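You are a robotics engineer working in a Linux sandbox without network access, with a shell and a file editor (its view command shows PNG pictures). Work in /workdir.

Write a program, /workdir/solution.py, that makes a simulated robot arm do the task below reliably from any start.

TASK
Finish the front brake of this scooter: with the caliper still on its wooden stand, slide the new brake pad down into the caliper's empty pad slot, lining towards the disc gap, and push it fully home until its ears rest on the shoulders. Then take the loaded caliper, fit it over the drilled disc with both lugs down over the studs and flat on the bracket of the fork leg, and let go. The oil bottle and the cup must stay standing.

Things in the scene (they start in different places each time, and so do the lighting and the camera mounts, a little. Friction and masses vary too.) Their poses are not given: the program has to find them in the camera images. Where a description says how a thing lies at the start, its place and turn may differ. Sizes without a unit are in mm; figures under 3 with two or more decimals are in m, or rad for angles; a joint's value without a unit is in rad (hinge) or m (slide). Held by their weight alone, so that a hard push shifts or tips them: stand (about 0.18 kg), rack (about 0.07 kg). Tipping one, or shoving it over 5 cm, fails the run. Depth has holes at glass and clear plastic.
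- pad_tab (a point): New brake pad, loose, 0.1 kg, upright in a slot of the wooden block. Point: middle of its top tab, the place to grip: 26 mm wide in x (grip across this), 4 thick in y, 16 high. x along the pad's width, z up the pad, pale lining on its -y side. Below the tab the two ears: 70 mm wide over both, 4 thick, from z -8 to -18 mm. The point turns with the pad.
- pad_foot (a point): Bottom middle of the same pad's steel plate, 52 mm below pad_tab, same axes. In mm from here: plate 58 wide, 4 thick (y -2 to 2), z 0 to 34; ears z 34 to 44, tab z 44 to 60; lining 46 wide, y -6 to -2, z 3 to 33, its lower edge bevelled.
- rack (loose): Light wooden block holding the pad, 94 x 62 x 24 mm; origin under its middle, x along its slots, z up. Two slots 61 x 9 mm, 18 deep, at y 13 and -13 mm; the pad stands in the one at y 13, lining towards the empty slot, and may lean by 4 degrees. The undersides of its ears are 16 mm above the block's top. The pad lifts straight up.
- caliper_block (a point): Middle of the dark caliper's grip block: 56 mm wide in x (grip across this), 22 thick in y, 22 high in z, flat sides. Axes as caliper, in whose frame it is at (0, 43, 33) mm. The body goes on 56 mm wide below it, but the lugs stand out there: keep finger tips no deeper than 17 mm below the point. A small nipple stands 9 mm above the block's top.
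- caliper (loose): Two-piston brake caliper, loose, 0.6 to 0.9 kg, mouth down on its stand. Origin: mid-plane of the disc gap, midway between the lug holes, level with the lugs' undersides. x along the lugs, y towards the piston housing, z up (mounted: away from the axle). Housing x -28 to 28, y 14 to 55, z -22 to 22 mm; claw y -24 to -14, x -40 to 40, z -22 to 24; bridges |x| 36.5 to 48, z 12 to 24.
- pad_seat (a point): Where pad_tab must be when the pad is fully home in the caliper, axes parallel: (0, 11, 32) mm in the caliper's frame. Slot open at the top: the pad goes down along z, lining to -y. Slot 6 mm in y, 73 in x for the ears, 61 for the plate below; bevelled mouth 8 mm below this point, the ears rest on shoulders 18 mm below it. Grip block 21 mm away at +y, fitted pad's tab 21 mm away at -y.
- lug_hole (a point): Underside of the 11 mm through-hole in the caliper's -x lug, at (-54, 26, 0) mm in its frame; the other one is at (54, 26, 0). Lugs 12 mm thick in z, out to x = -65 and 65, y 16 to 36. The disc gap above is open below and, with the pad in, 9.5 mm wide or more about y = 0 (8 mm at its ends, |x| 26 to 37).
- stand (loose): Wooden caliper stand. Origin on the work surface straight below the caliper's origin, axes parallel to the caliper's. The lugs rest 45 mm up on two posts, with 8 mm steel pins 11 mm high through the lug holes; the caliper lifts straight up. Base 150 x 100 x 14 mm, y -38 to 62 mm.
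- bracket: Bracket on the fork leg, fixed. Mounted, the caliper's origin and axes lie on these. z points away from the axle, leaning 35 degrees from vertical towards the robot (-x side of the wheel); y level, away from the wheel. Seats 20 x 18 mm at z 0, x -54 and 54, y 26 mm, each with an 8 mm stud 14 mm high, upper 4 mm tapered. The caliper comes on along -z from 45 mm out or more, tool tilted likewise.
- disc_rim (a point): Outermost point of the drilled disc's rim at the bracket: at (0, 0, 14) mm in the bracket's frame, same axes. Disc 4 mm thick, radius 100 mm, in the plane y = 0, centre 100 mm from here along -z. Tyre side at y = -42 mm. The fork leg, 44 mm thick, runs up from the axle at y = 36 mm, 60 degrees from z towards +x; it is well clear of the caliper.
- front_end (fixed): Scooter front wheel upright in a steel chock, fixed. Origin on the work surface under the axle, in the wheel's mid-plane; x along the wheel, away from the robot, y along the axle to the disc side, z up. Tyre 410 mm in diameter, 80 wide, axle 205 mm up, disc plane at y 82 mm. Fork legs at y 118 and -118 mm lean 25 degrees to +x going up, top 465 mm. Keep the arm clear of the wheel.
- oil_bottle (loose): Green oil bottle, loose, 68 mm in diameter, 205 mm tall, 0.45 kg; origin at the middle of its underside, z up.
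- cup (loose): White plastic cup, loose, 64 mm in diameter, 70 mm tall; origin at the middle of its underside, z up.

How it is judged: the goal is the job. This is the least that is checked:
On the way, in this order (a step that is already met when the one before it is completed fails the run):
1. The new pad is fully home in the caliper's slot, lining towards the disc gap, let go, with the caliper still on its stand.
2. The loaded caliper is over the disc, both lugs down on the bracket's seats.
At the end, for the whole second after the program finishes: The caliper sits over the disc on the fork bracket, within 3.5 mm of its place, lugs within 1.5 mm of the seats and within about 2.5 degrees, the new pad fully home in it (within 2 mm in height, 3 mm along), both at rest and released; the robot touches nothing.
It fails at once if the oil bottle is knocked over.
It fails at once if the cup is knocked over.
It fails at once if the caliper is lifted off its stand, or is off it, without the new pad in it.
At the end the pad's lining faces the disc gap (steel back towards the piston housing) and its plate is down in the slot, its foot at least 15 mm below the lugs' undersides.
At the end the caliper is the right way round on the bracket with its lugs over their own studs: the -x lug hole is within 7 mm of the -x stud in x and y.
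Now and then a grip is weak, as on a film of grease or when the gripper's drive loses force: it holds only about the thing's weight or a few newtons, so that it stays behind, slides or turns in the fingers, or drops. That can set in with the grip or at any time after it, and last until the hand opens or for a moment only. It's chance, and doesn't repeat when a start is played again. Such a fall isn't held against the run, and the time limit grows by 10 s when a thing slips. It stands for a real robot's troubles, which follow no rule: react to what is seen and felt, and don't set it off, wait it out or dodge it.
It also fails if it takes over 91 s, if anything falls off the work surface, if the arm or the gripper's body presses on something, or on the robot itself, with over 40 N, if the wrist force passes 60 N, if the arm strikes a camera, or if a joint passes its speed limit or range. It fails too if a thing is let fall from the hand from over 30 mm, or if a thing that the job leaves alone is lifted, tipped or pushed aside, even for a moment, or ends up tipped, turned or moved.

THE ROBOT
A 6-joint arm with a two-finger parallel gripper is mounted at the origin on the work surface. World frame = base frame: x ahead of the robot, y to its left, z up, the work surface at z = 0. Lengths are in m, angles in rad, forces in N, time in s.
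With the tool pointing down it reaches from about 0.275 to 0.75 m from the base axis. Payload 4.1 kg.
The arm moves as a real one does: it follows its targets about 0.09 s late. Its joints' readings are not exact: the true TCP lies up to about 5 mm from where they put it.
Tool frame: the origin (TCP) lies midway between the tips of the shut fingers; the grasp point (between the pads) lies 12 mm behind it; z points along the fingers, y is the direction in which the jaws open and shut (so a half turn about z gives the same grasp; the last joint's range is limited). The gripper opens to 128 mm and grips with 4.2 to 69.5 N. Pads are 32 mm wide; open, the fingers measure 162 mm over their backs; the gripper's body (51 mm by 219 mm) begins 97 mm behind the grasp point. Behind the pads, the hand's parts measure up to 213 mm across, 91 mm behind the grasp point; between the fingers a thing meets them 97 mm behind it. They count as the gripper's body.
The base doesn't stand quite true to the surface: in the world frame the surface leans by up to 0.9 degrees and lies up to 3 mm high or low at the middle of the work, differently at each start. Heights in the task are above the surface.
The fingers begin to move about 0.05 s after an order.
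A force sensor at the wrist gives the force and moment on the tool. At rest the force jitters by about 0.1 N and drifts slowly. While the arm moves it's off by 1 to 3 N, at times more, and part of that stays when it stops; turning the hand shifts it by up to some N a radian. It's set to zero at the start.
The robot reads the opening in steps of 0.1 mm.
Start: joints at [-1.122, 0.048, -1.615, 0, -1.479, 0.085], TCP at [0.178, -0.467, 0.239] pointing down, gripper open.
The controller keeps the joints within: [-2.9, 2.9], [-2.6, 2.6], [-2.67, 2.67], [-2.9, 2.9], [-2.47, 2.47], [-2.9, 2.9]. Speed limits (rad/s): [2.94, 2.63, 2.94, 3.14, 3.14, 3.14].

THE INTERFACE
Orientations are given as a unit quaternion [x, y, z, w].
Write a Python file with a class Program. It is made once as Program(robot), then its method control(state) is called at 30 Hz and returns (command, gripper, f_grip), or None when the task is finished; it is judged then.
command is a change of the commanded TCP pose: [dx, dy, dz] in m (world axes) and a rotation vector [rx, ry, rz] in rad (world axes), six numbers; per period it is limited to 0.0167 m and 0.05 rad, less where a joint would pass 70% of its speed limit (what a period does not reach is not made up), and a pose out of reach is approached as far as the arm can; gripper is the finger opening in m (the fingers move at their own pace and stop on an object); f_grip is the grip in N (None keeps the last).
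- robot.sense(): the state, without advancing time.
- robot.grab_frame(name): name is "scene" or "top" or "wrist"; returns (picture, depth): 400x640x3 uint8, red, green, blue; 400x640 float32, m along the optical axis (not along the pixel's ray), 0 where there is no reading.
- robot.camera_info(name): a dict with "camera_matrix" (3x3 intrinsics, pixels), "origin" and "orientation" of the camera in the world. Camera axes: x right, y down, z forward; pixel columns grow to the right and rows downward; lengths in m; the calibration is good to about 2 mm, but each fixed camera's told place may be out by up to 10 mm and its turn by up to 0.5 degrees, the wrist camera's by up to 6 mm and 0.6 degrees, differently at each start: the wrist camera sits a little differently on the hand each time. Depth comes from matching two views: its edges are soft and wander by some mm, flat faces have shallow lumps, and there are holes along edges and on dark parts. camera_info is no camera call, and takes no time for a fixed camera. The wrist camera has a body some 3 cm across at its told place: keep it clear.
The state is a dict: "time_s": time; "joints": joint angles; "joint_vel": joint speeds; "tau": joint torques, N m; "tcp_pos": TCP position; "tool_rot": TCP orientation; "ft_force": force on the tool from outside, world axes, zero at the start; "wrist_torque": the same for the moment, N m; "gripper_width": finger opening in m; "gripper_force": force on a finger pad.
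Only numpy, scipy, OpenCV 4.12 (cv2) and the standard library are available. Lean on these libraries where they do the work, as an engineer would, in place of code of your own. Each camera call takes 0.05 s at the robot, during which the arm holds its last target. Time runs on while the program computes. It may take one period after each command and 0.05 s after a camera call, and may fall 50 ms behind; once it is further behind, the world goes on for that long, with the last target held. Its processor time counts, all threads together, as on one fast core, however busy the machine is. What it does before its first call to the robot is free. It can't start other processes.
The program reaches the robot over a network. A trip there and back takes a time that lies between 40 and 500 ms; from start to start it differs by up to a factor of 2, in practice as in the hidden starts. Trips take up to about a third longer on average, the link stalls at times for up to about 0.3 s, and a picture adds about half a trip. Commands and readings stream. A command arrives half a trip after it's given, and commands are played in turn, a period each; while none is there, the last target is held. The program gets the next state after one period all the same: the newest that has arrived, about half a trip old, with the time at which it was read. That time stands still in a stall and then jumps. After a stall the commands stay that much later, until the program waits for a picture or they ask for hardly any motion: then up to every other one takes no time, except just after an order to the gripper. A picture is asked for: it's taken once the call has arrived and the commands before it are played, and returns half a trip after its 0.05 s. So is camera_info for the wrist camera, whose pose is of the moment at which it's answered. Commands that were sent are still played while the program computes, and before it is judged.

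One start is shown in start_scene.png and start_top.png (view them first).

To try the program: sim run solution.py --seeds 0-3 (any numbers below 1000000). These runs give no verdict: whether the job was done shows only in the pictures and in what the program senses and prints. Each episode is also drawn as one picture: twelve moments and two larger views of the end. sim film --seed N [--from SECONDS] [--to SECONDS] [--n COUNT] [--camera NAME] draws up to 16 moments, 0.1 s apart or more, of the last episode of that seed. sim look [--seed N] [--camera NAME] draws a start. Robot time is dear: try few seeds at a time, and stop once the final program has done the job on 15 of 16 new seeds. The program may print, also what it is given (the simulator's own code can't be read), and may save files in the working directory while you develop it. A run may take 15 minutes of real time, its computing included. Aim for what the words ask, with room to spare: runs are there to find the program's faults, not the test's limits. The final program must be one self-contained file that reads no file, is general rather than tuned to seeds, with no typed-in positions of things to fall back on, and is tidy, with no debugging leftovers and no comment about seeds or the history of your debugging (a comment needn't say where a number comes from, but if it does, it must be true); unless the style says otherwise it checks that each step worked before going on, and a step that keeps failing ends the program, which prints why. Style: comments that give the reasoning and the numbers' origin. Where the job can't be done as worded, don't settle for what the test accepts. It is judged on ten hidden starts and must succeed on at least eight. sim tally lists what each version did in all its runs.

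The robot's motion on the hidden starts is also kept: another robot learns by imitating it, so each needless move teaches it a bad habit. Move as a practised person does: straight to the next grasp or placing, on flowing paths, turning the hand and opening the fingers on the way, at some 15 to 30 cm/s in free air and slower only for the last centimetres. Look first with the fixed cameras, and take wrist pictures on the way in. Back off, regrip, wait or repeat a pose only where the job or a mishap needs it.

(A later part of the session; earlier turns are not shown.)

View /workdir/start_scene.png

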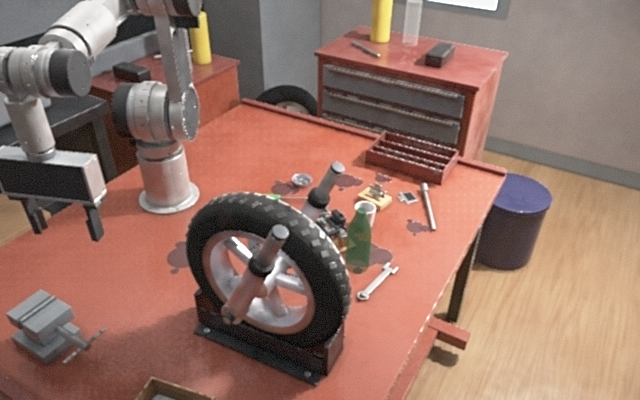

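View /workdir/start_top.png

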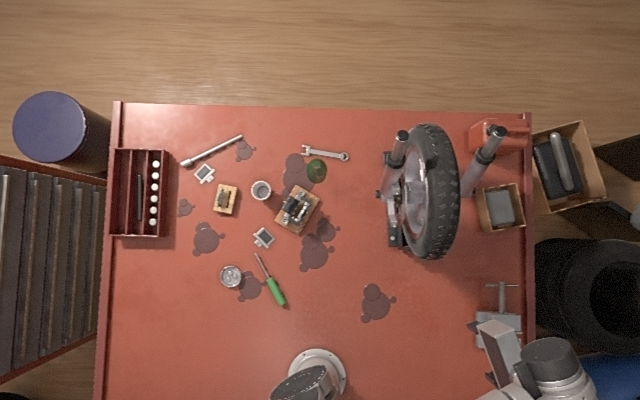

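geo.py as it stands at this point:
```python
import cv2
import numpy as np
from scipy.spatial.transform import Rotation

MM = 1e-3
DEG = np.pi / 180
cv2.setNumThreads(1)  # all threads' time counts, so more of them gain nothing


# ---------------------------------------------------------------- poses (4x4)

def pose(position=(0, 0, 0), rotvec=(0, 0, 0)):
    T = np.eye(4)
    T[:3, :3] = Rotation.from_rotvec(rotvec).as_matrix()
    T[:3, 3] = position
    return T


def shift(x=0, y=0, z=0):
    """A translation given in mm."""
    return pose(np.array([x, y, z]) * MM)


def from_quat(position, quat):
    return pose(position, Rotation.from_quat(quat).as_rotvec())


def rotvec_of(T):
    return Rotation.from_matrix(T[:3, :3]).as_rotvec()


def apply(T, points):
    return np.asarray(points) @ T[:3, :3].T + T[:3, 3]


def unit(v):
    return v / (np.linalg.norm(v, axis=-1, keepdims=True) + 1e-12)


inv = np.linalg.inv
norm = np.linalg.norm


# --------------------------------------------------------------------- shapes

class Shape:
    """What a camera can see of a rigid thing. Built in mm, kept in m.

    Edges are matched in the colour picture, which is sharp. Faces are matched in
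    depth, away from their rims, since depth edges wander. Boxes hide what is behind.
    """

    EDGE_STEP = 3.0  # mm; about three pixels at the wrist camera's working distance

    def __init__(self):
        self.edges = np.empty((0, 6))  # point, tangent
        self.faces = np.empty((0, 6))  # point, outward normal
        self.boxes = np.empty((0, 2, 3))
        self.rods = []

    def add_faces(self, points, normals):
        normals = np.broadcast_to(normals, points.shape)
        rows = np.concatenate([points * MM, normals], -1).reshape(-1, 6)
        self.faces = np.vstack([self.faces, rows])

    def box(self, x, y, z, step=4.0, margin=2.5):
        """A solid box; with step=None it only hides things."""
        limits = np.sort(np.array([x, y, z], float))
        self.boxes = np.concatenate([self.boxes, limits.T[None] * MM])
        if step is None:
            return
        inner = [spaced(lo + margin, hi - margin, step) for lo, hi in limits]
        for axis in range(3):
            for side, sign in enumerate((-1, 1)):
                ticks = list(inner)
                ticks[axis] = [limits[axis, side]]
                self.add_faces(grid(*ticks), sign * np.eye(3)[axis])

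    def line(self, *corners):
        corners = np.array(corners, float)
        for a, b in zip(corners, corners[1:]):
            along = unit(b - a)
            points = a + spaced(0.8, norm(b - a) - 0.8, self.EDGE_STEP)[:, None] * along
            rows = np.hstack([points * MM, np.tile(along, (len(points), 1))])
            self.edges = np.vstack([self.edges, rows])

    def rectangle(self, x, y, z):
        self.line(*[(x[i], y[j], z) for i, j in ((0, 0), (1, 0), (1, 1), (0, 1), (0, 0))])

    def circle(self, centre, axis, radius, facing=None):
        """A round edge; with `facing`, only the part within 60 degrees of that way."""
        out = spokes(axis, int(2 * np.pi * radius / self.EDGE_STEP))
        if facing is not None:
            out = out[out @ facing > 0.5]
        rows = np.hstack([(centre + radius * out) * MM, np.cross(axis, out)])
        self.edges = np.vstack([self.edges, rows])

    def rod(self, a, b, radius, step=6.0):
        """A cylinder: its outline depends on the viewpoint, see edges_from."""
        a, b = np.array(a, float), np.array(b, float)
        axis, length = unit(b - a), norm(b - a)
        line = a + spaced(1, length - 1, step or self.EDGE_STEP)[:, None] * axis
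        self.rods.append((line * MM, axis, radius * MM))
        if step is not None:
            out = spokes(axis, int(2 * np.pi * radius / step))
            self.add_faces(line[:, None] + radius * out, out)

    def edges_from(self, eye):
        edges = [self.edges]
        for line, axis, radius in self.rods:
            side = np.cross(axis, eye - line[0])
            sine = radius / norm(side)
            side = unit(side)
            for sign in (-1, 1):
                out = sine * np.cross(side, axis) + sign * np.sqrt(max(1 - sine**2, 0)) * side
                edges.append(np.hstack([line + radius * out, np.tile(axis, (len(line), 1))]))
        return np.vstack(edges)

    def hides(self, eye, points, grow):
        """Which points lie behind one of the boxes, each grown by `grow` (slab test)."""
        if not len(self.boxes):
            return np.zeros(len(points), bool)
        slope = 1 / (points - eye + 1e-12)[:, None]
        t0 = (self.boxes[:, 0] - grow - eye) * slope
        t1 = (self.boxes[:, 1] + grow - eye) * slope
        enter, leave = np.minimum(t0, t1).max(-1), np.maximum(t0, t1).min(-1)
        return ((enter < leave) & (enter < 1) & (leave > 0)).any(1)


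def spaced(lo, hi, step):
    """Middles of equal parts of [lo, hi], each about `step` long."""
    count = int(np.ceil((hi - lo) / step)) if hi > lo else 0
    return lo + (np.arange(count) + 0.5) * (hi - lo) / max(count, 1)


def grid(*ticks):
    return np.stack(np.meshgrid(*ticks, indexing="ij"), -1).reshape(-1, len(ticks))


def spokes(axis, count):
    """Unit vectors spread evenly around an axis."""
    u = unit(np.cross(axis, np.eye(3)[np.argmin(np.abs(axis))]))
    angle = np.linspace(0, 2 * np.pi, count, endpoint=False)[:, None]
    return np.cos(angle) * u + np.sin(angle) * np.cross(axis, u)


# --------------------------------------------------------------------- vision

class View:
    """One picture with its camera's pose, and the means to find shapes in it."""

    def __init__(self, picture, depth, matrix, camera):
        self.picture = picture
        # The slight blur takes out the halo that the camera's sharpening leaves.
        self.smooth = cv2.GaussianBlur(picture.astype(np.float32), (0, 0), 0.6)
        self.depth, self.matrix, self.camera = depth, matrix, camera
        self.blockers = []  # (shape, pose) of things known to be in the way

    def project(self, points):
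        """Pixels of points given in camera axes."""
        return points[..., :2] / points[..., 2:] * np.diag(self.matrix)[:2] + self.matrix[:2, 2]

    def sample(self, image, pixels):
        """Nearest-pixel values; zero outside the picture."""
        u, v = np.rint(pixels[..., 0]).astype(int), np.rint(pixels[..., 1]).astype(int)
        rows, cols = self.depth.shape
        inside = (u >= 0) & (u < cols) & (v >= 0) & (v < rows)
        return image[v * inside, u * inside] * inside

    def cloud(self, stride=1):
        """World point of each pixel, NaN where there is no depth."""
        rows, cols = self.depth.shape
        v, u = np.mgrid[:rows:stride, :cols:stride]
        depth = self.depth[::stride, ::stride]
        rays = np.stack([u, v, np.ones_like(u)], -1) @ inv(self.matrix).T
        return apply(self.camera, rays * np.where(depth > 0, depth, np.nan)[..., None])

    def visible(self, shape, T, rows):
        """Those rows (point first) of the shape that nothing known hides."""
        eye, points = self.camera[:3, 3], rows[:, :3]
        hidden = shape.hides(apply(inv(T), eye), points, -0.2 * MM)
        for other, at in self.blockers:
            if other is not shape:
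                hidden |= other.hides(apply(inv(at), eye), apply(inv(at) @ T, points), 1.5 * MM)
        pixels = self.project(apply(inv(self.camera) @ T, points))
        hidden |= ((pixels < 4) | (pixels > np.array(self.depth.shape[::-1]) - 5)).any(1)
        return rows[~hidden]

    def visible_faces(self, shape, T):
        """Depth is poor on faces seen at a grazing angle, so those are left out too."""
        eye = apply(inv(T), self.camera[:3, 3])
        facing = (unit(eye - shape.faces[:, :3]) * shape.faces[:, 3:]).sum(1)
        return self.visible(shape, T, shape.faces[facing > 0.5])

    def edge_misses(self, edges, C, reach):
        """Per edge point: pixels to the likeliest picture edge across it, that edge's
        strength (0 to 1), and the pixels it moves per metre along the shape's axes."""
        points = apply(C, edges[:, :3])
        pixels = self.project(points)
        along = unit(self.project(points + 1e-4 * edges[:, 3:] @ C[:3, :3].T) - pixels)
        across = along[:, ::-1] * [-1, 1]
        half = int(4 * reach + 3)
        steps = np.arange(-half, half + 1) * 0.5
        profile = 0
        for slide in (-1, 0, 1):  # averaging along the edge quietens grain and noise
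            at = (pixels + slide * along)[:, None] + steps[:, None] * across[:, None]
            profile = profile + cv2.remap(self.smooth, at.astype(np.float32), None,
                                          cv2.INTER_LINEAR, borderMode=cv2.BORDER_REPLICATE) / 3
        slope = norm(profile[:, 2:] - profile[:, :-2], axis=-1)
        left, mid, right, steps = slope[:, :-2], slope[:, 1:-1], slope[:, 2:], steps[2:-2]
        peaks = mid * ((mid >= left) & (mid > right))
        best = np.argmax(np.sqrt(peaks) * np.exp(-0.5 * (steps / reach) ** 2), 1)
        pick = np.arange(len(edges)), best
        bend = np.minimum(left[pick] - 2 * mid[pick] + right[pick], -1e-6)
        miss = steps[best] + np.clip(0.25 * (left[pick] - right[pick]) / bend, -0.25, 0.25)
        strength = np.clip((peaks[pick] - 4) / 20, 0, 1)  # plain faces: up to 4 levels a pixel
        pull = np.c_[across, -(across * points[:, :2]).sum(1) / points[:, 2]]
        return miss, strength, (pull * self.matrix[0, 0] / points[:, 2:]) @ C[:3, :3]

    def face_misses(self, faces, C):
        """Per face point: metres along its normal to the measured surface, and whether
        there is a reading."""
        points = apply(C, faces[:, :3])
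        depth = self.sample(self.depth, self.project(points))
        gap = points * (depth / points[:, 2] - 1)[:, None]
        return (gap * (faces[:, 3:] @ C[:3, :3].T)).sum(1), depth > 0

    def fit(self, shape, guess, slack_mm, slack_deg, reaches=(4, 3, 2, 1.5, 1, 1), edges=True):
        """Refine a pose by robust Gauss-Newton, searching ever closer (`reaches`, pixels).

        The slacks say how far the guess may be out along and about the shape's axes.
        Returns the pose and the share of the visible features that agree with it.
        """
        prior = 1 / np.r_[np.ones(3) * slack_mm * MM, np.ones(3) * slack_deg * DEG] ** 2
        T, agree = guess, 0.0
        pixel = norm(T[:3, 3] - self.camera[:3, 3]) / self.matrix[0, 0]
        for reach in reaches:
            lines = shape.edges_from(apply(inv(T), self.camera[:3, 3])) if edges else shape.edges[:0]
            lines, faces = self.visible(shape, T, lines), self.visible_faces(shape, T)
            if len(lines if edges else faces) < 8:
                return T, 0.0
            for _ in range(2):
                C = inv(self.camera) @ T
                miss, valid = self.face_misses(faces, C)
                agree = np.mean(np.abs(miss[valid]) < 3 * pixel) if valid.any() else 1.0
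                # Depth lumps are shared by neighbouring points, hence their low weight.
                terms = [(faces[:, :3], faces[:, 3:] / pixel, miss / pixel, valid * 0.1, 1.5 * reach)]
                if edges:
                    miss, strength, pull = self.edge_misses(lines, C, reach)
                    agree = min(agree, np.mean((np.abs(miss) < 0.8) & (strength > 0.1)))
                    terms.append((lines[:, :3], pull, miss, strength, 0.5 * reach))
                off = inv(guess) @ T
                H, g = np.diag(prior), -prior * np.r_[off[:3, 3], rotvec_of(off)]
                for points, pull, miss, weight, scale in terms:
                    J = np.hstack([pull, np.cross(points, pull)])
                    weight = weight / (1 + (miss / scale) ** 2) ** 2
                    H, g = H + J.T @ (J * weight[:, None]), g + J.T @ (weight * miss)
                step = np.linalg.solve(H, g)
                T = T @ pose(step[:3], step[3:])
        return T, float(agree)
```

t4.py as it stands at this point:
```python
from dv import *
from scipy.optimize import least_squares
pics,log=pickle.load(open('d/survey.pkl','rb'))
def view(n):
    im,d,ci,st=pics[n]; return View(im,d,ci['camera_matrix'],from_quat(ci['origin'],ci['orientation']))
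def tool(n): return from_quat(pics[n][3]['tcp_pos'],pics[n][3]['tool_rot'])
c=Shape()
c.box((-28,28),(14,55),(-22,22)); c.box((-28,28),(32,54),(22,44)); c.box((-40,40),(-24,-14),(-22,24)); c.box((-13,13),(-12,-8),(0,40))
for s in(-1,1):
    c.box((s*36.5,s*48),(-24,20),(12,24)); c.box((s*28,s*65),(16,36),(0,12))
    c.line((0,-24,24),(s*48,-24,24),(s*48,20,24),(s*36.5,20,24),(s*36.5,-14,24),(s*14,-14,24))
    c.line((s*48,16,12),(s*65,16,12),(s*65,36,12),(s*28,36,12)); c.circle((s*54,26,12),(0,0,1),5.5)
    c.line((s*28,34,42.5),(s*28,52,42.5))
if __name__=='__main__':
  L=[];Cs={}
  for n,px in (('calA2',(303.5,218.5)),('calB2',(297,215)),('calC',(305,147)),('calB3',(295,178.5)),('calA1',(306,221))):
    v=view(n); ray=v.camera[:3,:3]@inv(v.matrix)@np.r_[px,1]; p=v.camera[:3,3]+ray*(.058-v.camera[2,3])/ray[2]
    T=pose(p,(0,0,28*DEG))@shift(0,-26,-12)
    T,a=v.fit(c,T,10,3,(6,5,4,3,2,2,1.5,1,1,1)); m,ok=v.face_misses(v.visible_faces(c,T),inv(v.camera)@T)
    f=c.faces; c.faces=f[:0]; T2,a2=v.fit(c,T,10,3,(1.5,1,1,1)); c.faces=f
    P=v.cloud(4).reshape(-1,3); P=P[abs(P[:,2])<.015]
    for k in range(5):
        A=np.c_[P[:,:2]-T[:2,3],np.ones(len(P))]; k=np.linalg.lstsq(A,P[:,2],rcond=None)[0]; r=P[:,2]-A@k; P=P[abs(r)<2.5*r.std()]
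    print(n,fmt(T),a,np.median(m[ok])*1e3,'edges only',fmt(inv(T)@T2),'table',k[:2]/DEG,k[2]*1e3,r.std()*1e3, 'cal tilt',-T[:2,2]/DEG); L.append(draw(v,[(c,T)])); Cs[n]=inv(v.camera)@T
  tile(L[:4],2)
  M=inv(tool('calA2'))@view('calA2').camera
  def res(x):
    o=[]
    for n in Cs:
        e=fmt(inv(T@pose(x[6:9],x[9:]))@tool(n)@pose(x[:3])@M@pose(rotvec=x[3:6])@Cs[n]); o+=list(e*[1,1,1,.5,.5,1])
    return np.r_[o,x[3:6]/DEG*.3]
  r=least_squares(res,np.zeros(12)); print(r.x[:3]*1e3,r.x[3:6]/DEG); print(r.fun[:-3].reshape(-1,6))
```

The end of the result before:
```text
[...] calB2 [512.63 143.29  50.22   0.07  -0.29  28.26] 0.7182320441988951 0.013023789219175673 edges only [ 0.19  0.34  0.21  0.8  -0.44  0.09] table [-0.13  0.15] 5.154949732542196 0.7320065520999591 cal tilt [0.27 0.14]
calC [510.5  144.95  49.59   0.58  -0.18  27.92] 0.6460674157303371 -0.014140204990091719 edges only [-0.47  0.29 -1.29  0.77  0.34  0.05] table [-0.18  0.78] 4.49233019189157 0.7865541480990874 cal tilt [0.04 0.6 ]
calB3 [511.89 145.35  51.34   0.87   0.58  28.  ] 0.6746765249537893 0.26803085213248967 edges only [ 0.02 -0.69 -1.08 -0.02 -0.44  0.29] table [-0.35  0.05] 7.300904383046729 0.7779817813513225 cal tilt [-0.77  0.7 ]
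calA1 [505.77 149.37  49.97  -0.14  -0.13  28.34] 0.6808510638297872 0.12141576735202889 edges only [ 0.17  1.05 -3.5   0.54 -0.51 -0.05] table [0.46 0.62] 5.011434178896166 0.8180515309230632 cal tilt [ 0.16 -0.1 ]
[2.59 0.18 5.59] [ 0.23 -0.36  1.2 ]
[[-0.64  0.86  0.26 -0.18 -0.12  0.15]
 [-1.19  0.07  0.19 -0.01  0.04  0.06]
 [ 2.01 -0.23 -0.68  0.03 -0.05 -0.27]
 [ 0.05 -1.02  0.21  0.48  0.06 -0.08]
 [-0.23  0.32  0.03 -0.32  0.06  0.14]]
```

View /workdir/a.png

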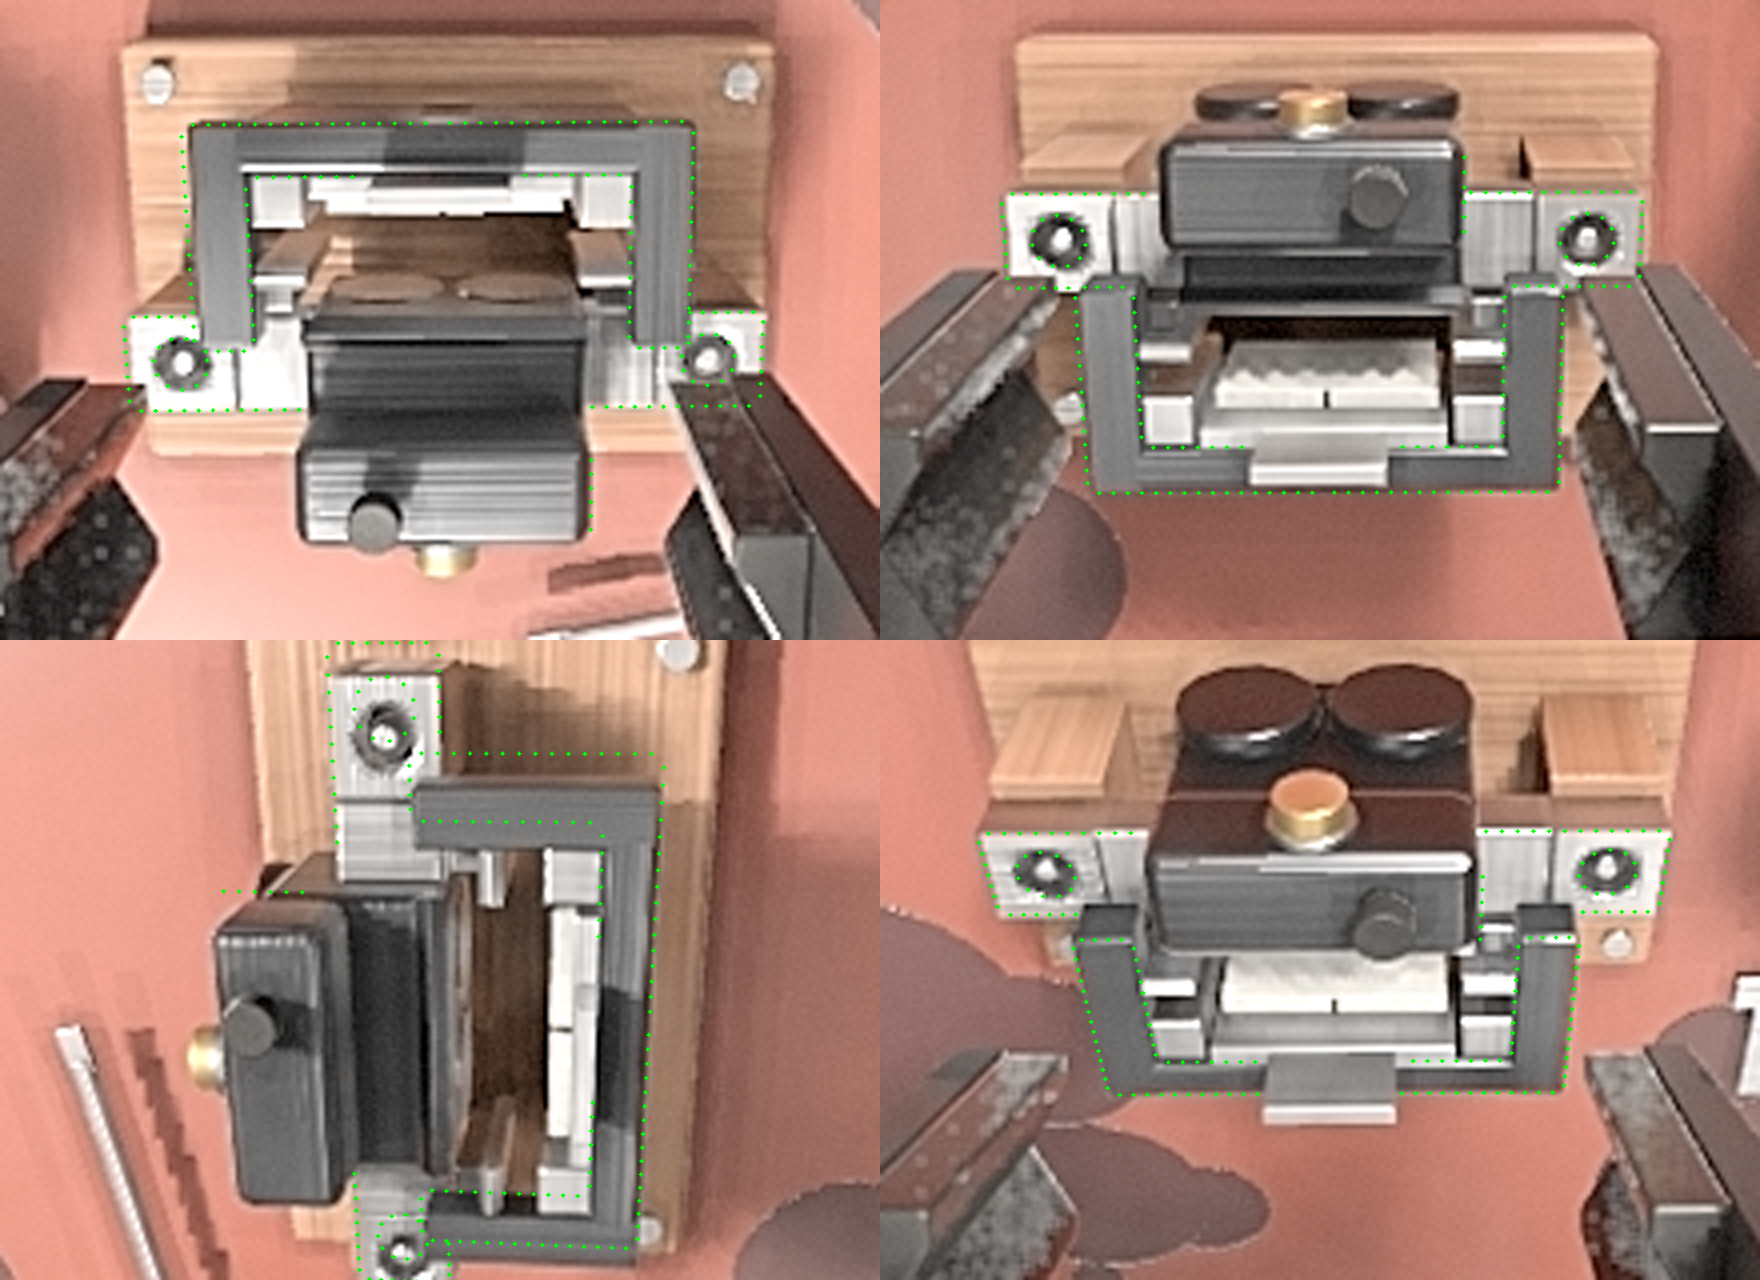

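```bash
cd /workdir; python3 - <<'E'
s=open('geo.py').read()
s=s.replace('''    def fit(self, shape''','''    def search(self, shape, guess, span_mm, step_mm, turns_deg, edges=True):
        """The best pose on a grid of shifts and turns in the shape's own x-y plane.

        It keeps the fit from settling on a wrong one of several parallel edges.
        """
        ticks = np.arange(-span_mm, span_mm + step_mm / 2, step_mm)
        shifts = grid(ticks, ticks, [0])
        faces = thinned(self.visible_faces(shape, guess), 250)
        lines = shape.edges_from(apply(inv(guess), self.camera[:3, 3]))
        lines = thinned(self.visible(shape, guess, lines), 250)
        best, best_score = guess, 0.0
        for turn in turns_deg:
            T = guess @ pose(rotvec=(0, 0, turn * DEG))
            C = inv(self.camera) @ T
            moves = (shifts * MM @ C[:3, :3].T)[:, None]
            points = apply(C, faces[:, :3]) + moves
            gap = self.sample(self.depth, self.project(points)) - points[..., 2]
            score = np.maximum(1 - np.abs(gap) / (15 * MM), 0).sum(1) / max(len(faces), 1)
            if edges and len(lines):
                points = apply(C, lines[:, :3])
                along = self.project(points + 1e-4 * lines[:, 3:] @ C[:3, :3].T) - self.project(points)
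                upright = np.abs(along[:, 1]) > np.abs(along[:, 0])
                for slopes, group in zip(self.slopes, (upright, ~upright)):
                    found = self.sample(slopes, self.project(points[group] + moves))
                    score += 2 * found.sum(1) / len(lines)
            if score.max() > best_score:
                best, best_score = T @ shift(*shifts[score.argmax()]), score.max()
        return best

    def fit(self, shape''')
s=s.replace('''        self.depth, self.matrix, self.camera =''','''        # Edge strength across columns and across rows, capped so that glints don't rule.
        self.slopes = [np.sqrt(np.minimum(cv2.transform(np.abs(cv2.Sobel(self.smooth, -1, dx, 1 - dx)),
                                                        np.ones((1, 3)) / 24) / 40, 1)) for dx in (1, 0)]
        self.depth, self.matrix, self.camera =''')
s=s.replace('''def spokes(''','''def thinned(rows, count):
    return rows[np.linspace(0, len(rows) - 1, min(count, len(rows))).astype(int)]


def spokes(''')
open('geo.py','w').write(s)
s=open('t4.py').read()
s=s.replace("T,a=v.fit(c,T,10,3,(6,5,4,3,2,2,1.5,1,1,1))","T=v.search(c,T@shift(0,0,4),12,1,[0]);T,a=v.fit(c,T,10,3,(2,1.5,1,1))")
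s+='''  X=pose(r.x[:3])@M@pose(rotvec=r.x[3:6]); np.save('d/mount0.npy',X); np.save('d/mount.npy',M)
'''
open('t4.py','w').write(s)
E
python3 t4.py
cat > t5.py <<'E'
from t4 import *
X=np.load('d/mount0.npy')
def rect(v,T,xr,yr,s):
    xs=np.arange(xr[0],xr[1],1/s); ys=np.arange(yr[1],yr[0],-1/s); G=np.stack([*np.meshgrid(xs,ys),np.zeros((len(ys),len(xs)))],-1)*MM
    im=cv2.remap(v.picture[...,::-1].copy(),v.project(apply(inv(v.camera)@T,G)).astype(np.float32),None,cv2.INTER_CUBIC); return axes(im,xr,yr,s)
def axes(im,xr,yr,s,g=10):
    o=im.copy()
    for x in range(xr[0],xr[1],g): cv2.line(o,(int((x-xr[0])*s),0),(int((x-xr[0])*s),9999),(255,255,0),1)
    for y in range(yr[0],yr[1],g): cv2.line(o,(0,int((yr[1]-y)*s)),(9999,int((yr[1]-y)*s)),(255,255,0),1)
    im=cv2.addWeighted(im,.75,o,.25,0)
    for x in range(xr[0],xr[1],2*g): cv2.putText(im,str(x),(int((x-xr[0])*s),12),0,.4,(0,255,255))
    for y in range(yr[0],yr[1],2*g): cv2.putText(im,str(y),(0,int((yr[1]-y)*s)),0,.4,(0,255,255))
    return im
def scat(P,col,xr,yr,s):
    im=np.zeros((int((yr[1]-yr[0])*s),int((xr[1]-xr[0])*s),3),np.uint8)
    for p,k in zip(P,col): cv2.circle(im,(int((p[0]-xr[0])*s),int((yr[1]-p[1])*s)),1,[int(max(a,70)) for a in k[::-1]],-1)
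    return axes(im,xr,yr,s)
if __name__=='__main__':
    n='brA2'; v=view(n); v.camera=tool(n)@X; P=v.cloud()
    a=np.nanmedian(P[169:173,347:350].reshape(-1,3),0); b=np.nanmedian(P[191:194,235:239].reshape(-1,3),0)
    def on(px,d): return apply(v.camera,inv(v.matrix)@np.r_[px,1]*d)
    a=on((353,178),np.median(v.depth[172:184,347:359])); b=on((230,188),np.median(v.depth[182:194,224:236])); print(a,b,norm(a-b))
    T=pose((a+b)/2,(0,0,np.arctan2(*(b-a)[1::-1])))@pose(rotvec=(0,-35*DEG,0))@shift(0,-26,0)
    s=Shape()
    for k in(-1,1): s.box((k*44,k*64),(17,35),(-20,0),2,2); s.rectangle((k*44,k*64),(17,35),0)
    T,ag=v.fit(s,T,5,np.array([.3,1,3])); print(fmt(T),ag); np.save('d/br0.npy',T)
    Q=apply(inv(T),P.reshape(-1,3))*1e3; col=v.picture.reshape(-1,3); m=np.isfinite(Q[:,0])&(Q[:,2]>-150); Q=Q[m];col=col[m]
    F=T@shift(0,36,-86)@pose(rotvec=(0,-30*DEG,0))
    v1=view('brA1'); v1.camera=tool('brA1')@X
    m=Q[:,1]>-8
    tile([rect(v,T,(-100,100),(-40,80),4.5),scat(Q[m][:,[0,2]],col[m],(-100,100),(-90,30),4.5),rect(v1,F,(-40,160),(-60,60),4.5),rect(v1,F,(120,320),(-60,60),4.5),
      scat(np.c_[np.hypot(Q[:,0],Q[:,2]+86),Q[:,1]+82],col,(20,220),(-20,100),4.5),rect(v,T@shift(0,0,-86),(-100,100),(-40,80),4.5)],2)
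    n='calC'; v=view(n); v.camera=X; Q=v.cloud().reshape(-1,3)*1e3; col=v.picture.reshape(-1,3); m=Q[:,2]<10; Q=Q[m]; col=col[m]
    YZ=np.eye(4); YZ[:3,:3]=[[0,0,1],[1,0,0],[0,1,0]]
    tile([rect(v,shift(16)@YZ,(-80,80),(-120,10),6),scat(Q[:,[0,2]],col,(-80,80),(-120,10),6),scat(Q[:,[1,2]],col,(-80,80),(-120,10),6),scat(Q[:,[1,0]],col,(-80,80),(-60,70),6)],2,'b.png')
    print(v.depth[310:400:5,320])
E
python3 t5.py
```

View /workdir/a.png

View /workdir/b.png

```text
calA2 [505.05 149.27  49.97   0.26  -0.63  28.21] 0.7472527472527473 0.167707521685359 edges only [ 0.2   0.4  -1.48  0.24 -0.08  0.07] table [0.47 0.61] 5.011071418260665 0.7455611931361814 cal tilt [0.55 0.4 ]
calB2 [512.71 143.35  50.2    0.16  -0.27  28.23] 0.7348066298342542 0.04417200408036573 edges only [ 0.46 -0.38 -1.17  0.07 -0.79  0.13] table [-0.13  0.15] 5.154906169350062 0.7320065520999591 cal tilt [0.23 0.22]
calC [506.1  142.68  49.49   0.73  -0.16  27.98] 0.900398406374502 0.0275142751058096 edges only [-0.58  0.33 -1.19  0.91  0.42  0.02] table [-0.18  0.78] 4.4748283150717425 0.7865541480990874 cal tilt [-0.02  0.74]
calB3 [511.88 145.46  51.16   1.16   0.37  28.08] 0.6697080291970803 0.2570773049852855 edges only [-0.02 -0.75 -0.88 -0.21 -0.28  0.28] table [-0.35  0.05] 7.301063866657982 0.7779817813513225 cal tilt [-0.63  1.02]
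calA1 [505.66 149.34  49.91  -0.1   -0.27  28.27] 0.6825396825396826 0.19706540679139284 edges only [ 0.32  1.1  -3.71  0.54 -0.58 -0.02] table [0.46 0.62] 5.010218605462481 0.8180515309230632 cal tilt [ 0.28 -0.03]
[ 4.03 -4.44  2.52] [0.05 0.51 0.1 ]
[[ 0.07  0.02  0.29 -0.12  0.07 -0.02]
 [ 0.04 -0.25  0.41 -0.07 -0.26  0.01]
 [-0.46  0.32 -0.58 -0.06 -0.05 -0.13]
 [ 0.31  0.18 -0.31  0.49 -0.04  0.1 ]
 [ 0.04 -0.27  0.19 -0.25  0.28  0.04]]
[ 0.54 -0.16  0.25] [ 0.63 -0.16  0.31] 0.10636386898686952
[ 591.3  -186.18  277.92    0.95  -34.91    3.41] 0.5225225225225225
[0.41 0.   0.08 0.08 0.08 0.08 0.08 0.07 0.07 0.07 0.07 0.07 0.07 0.06 0.06 0.06 0.06 0.06]
```

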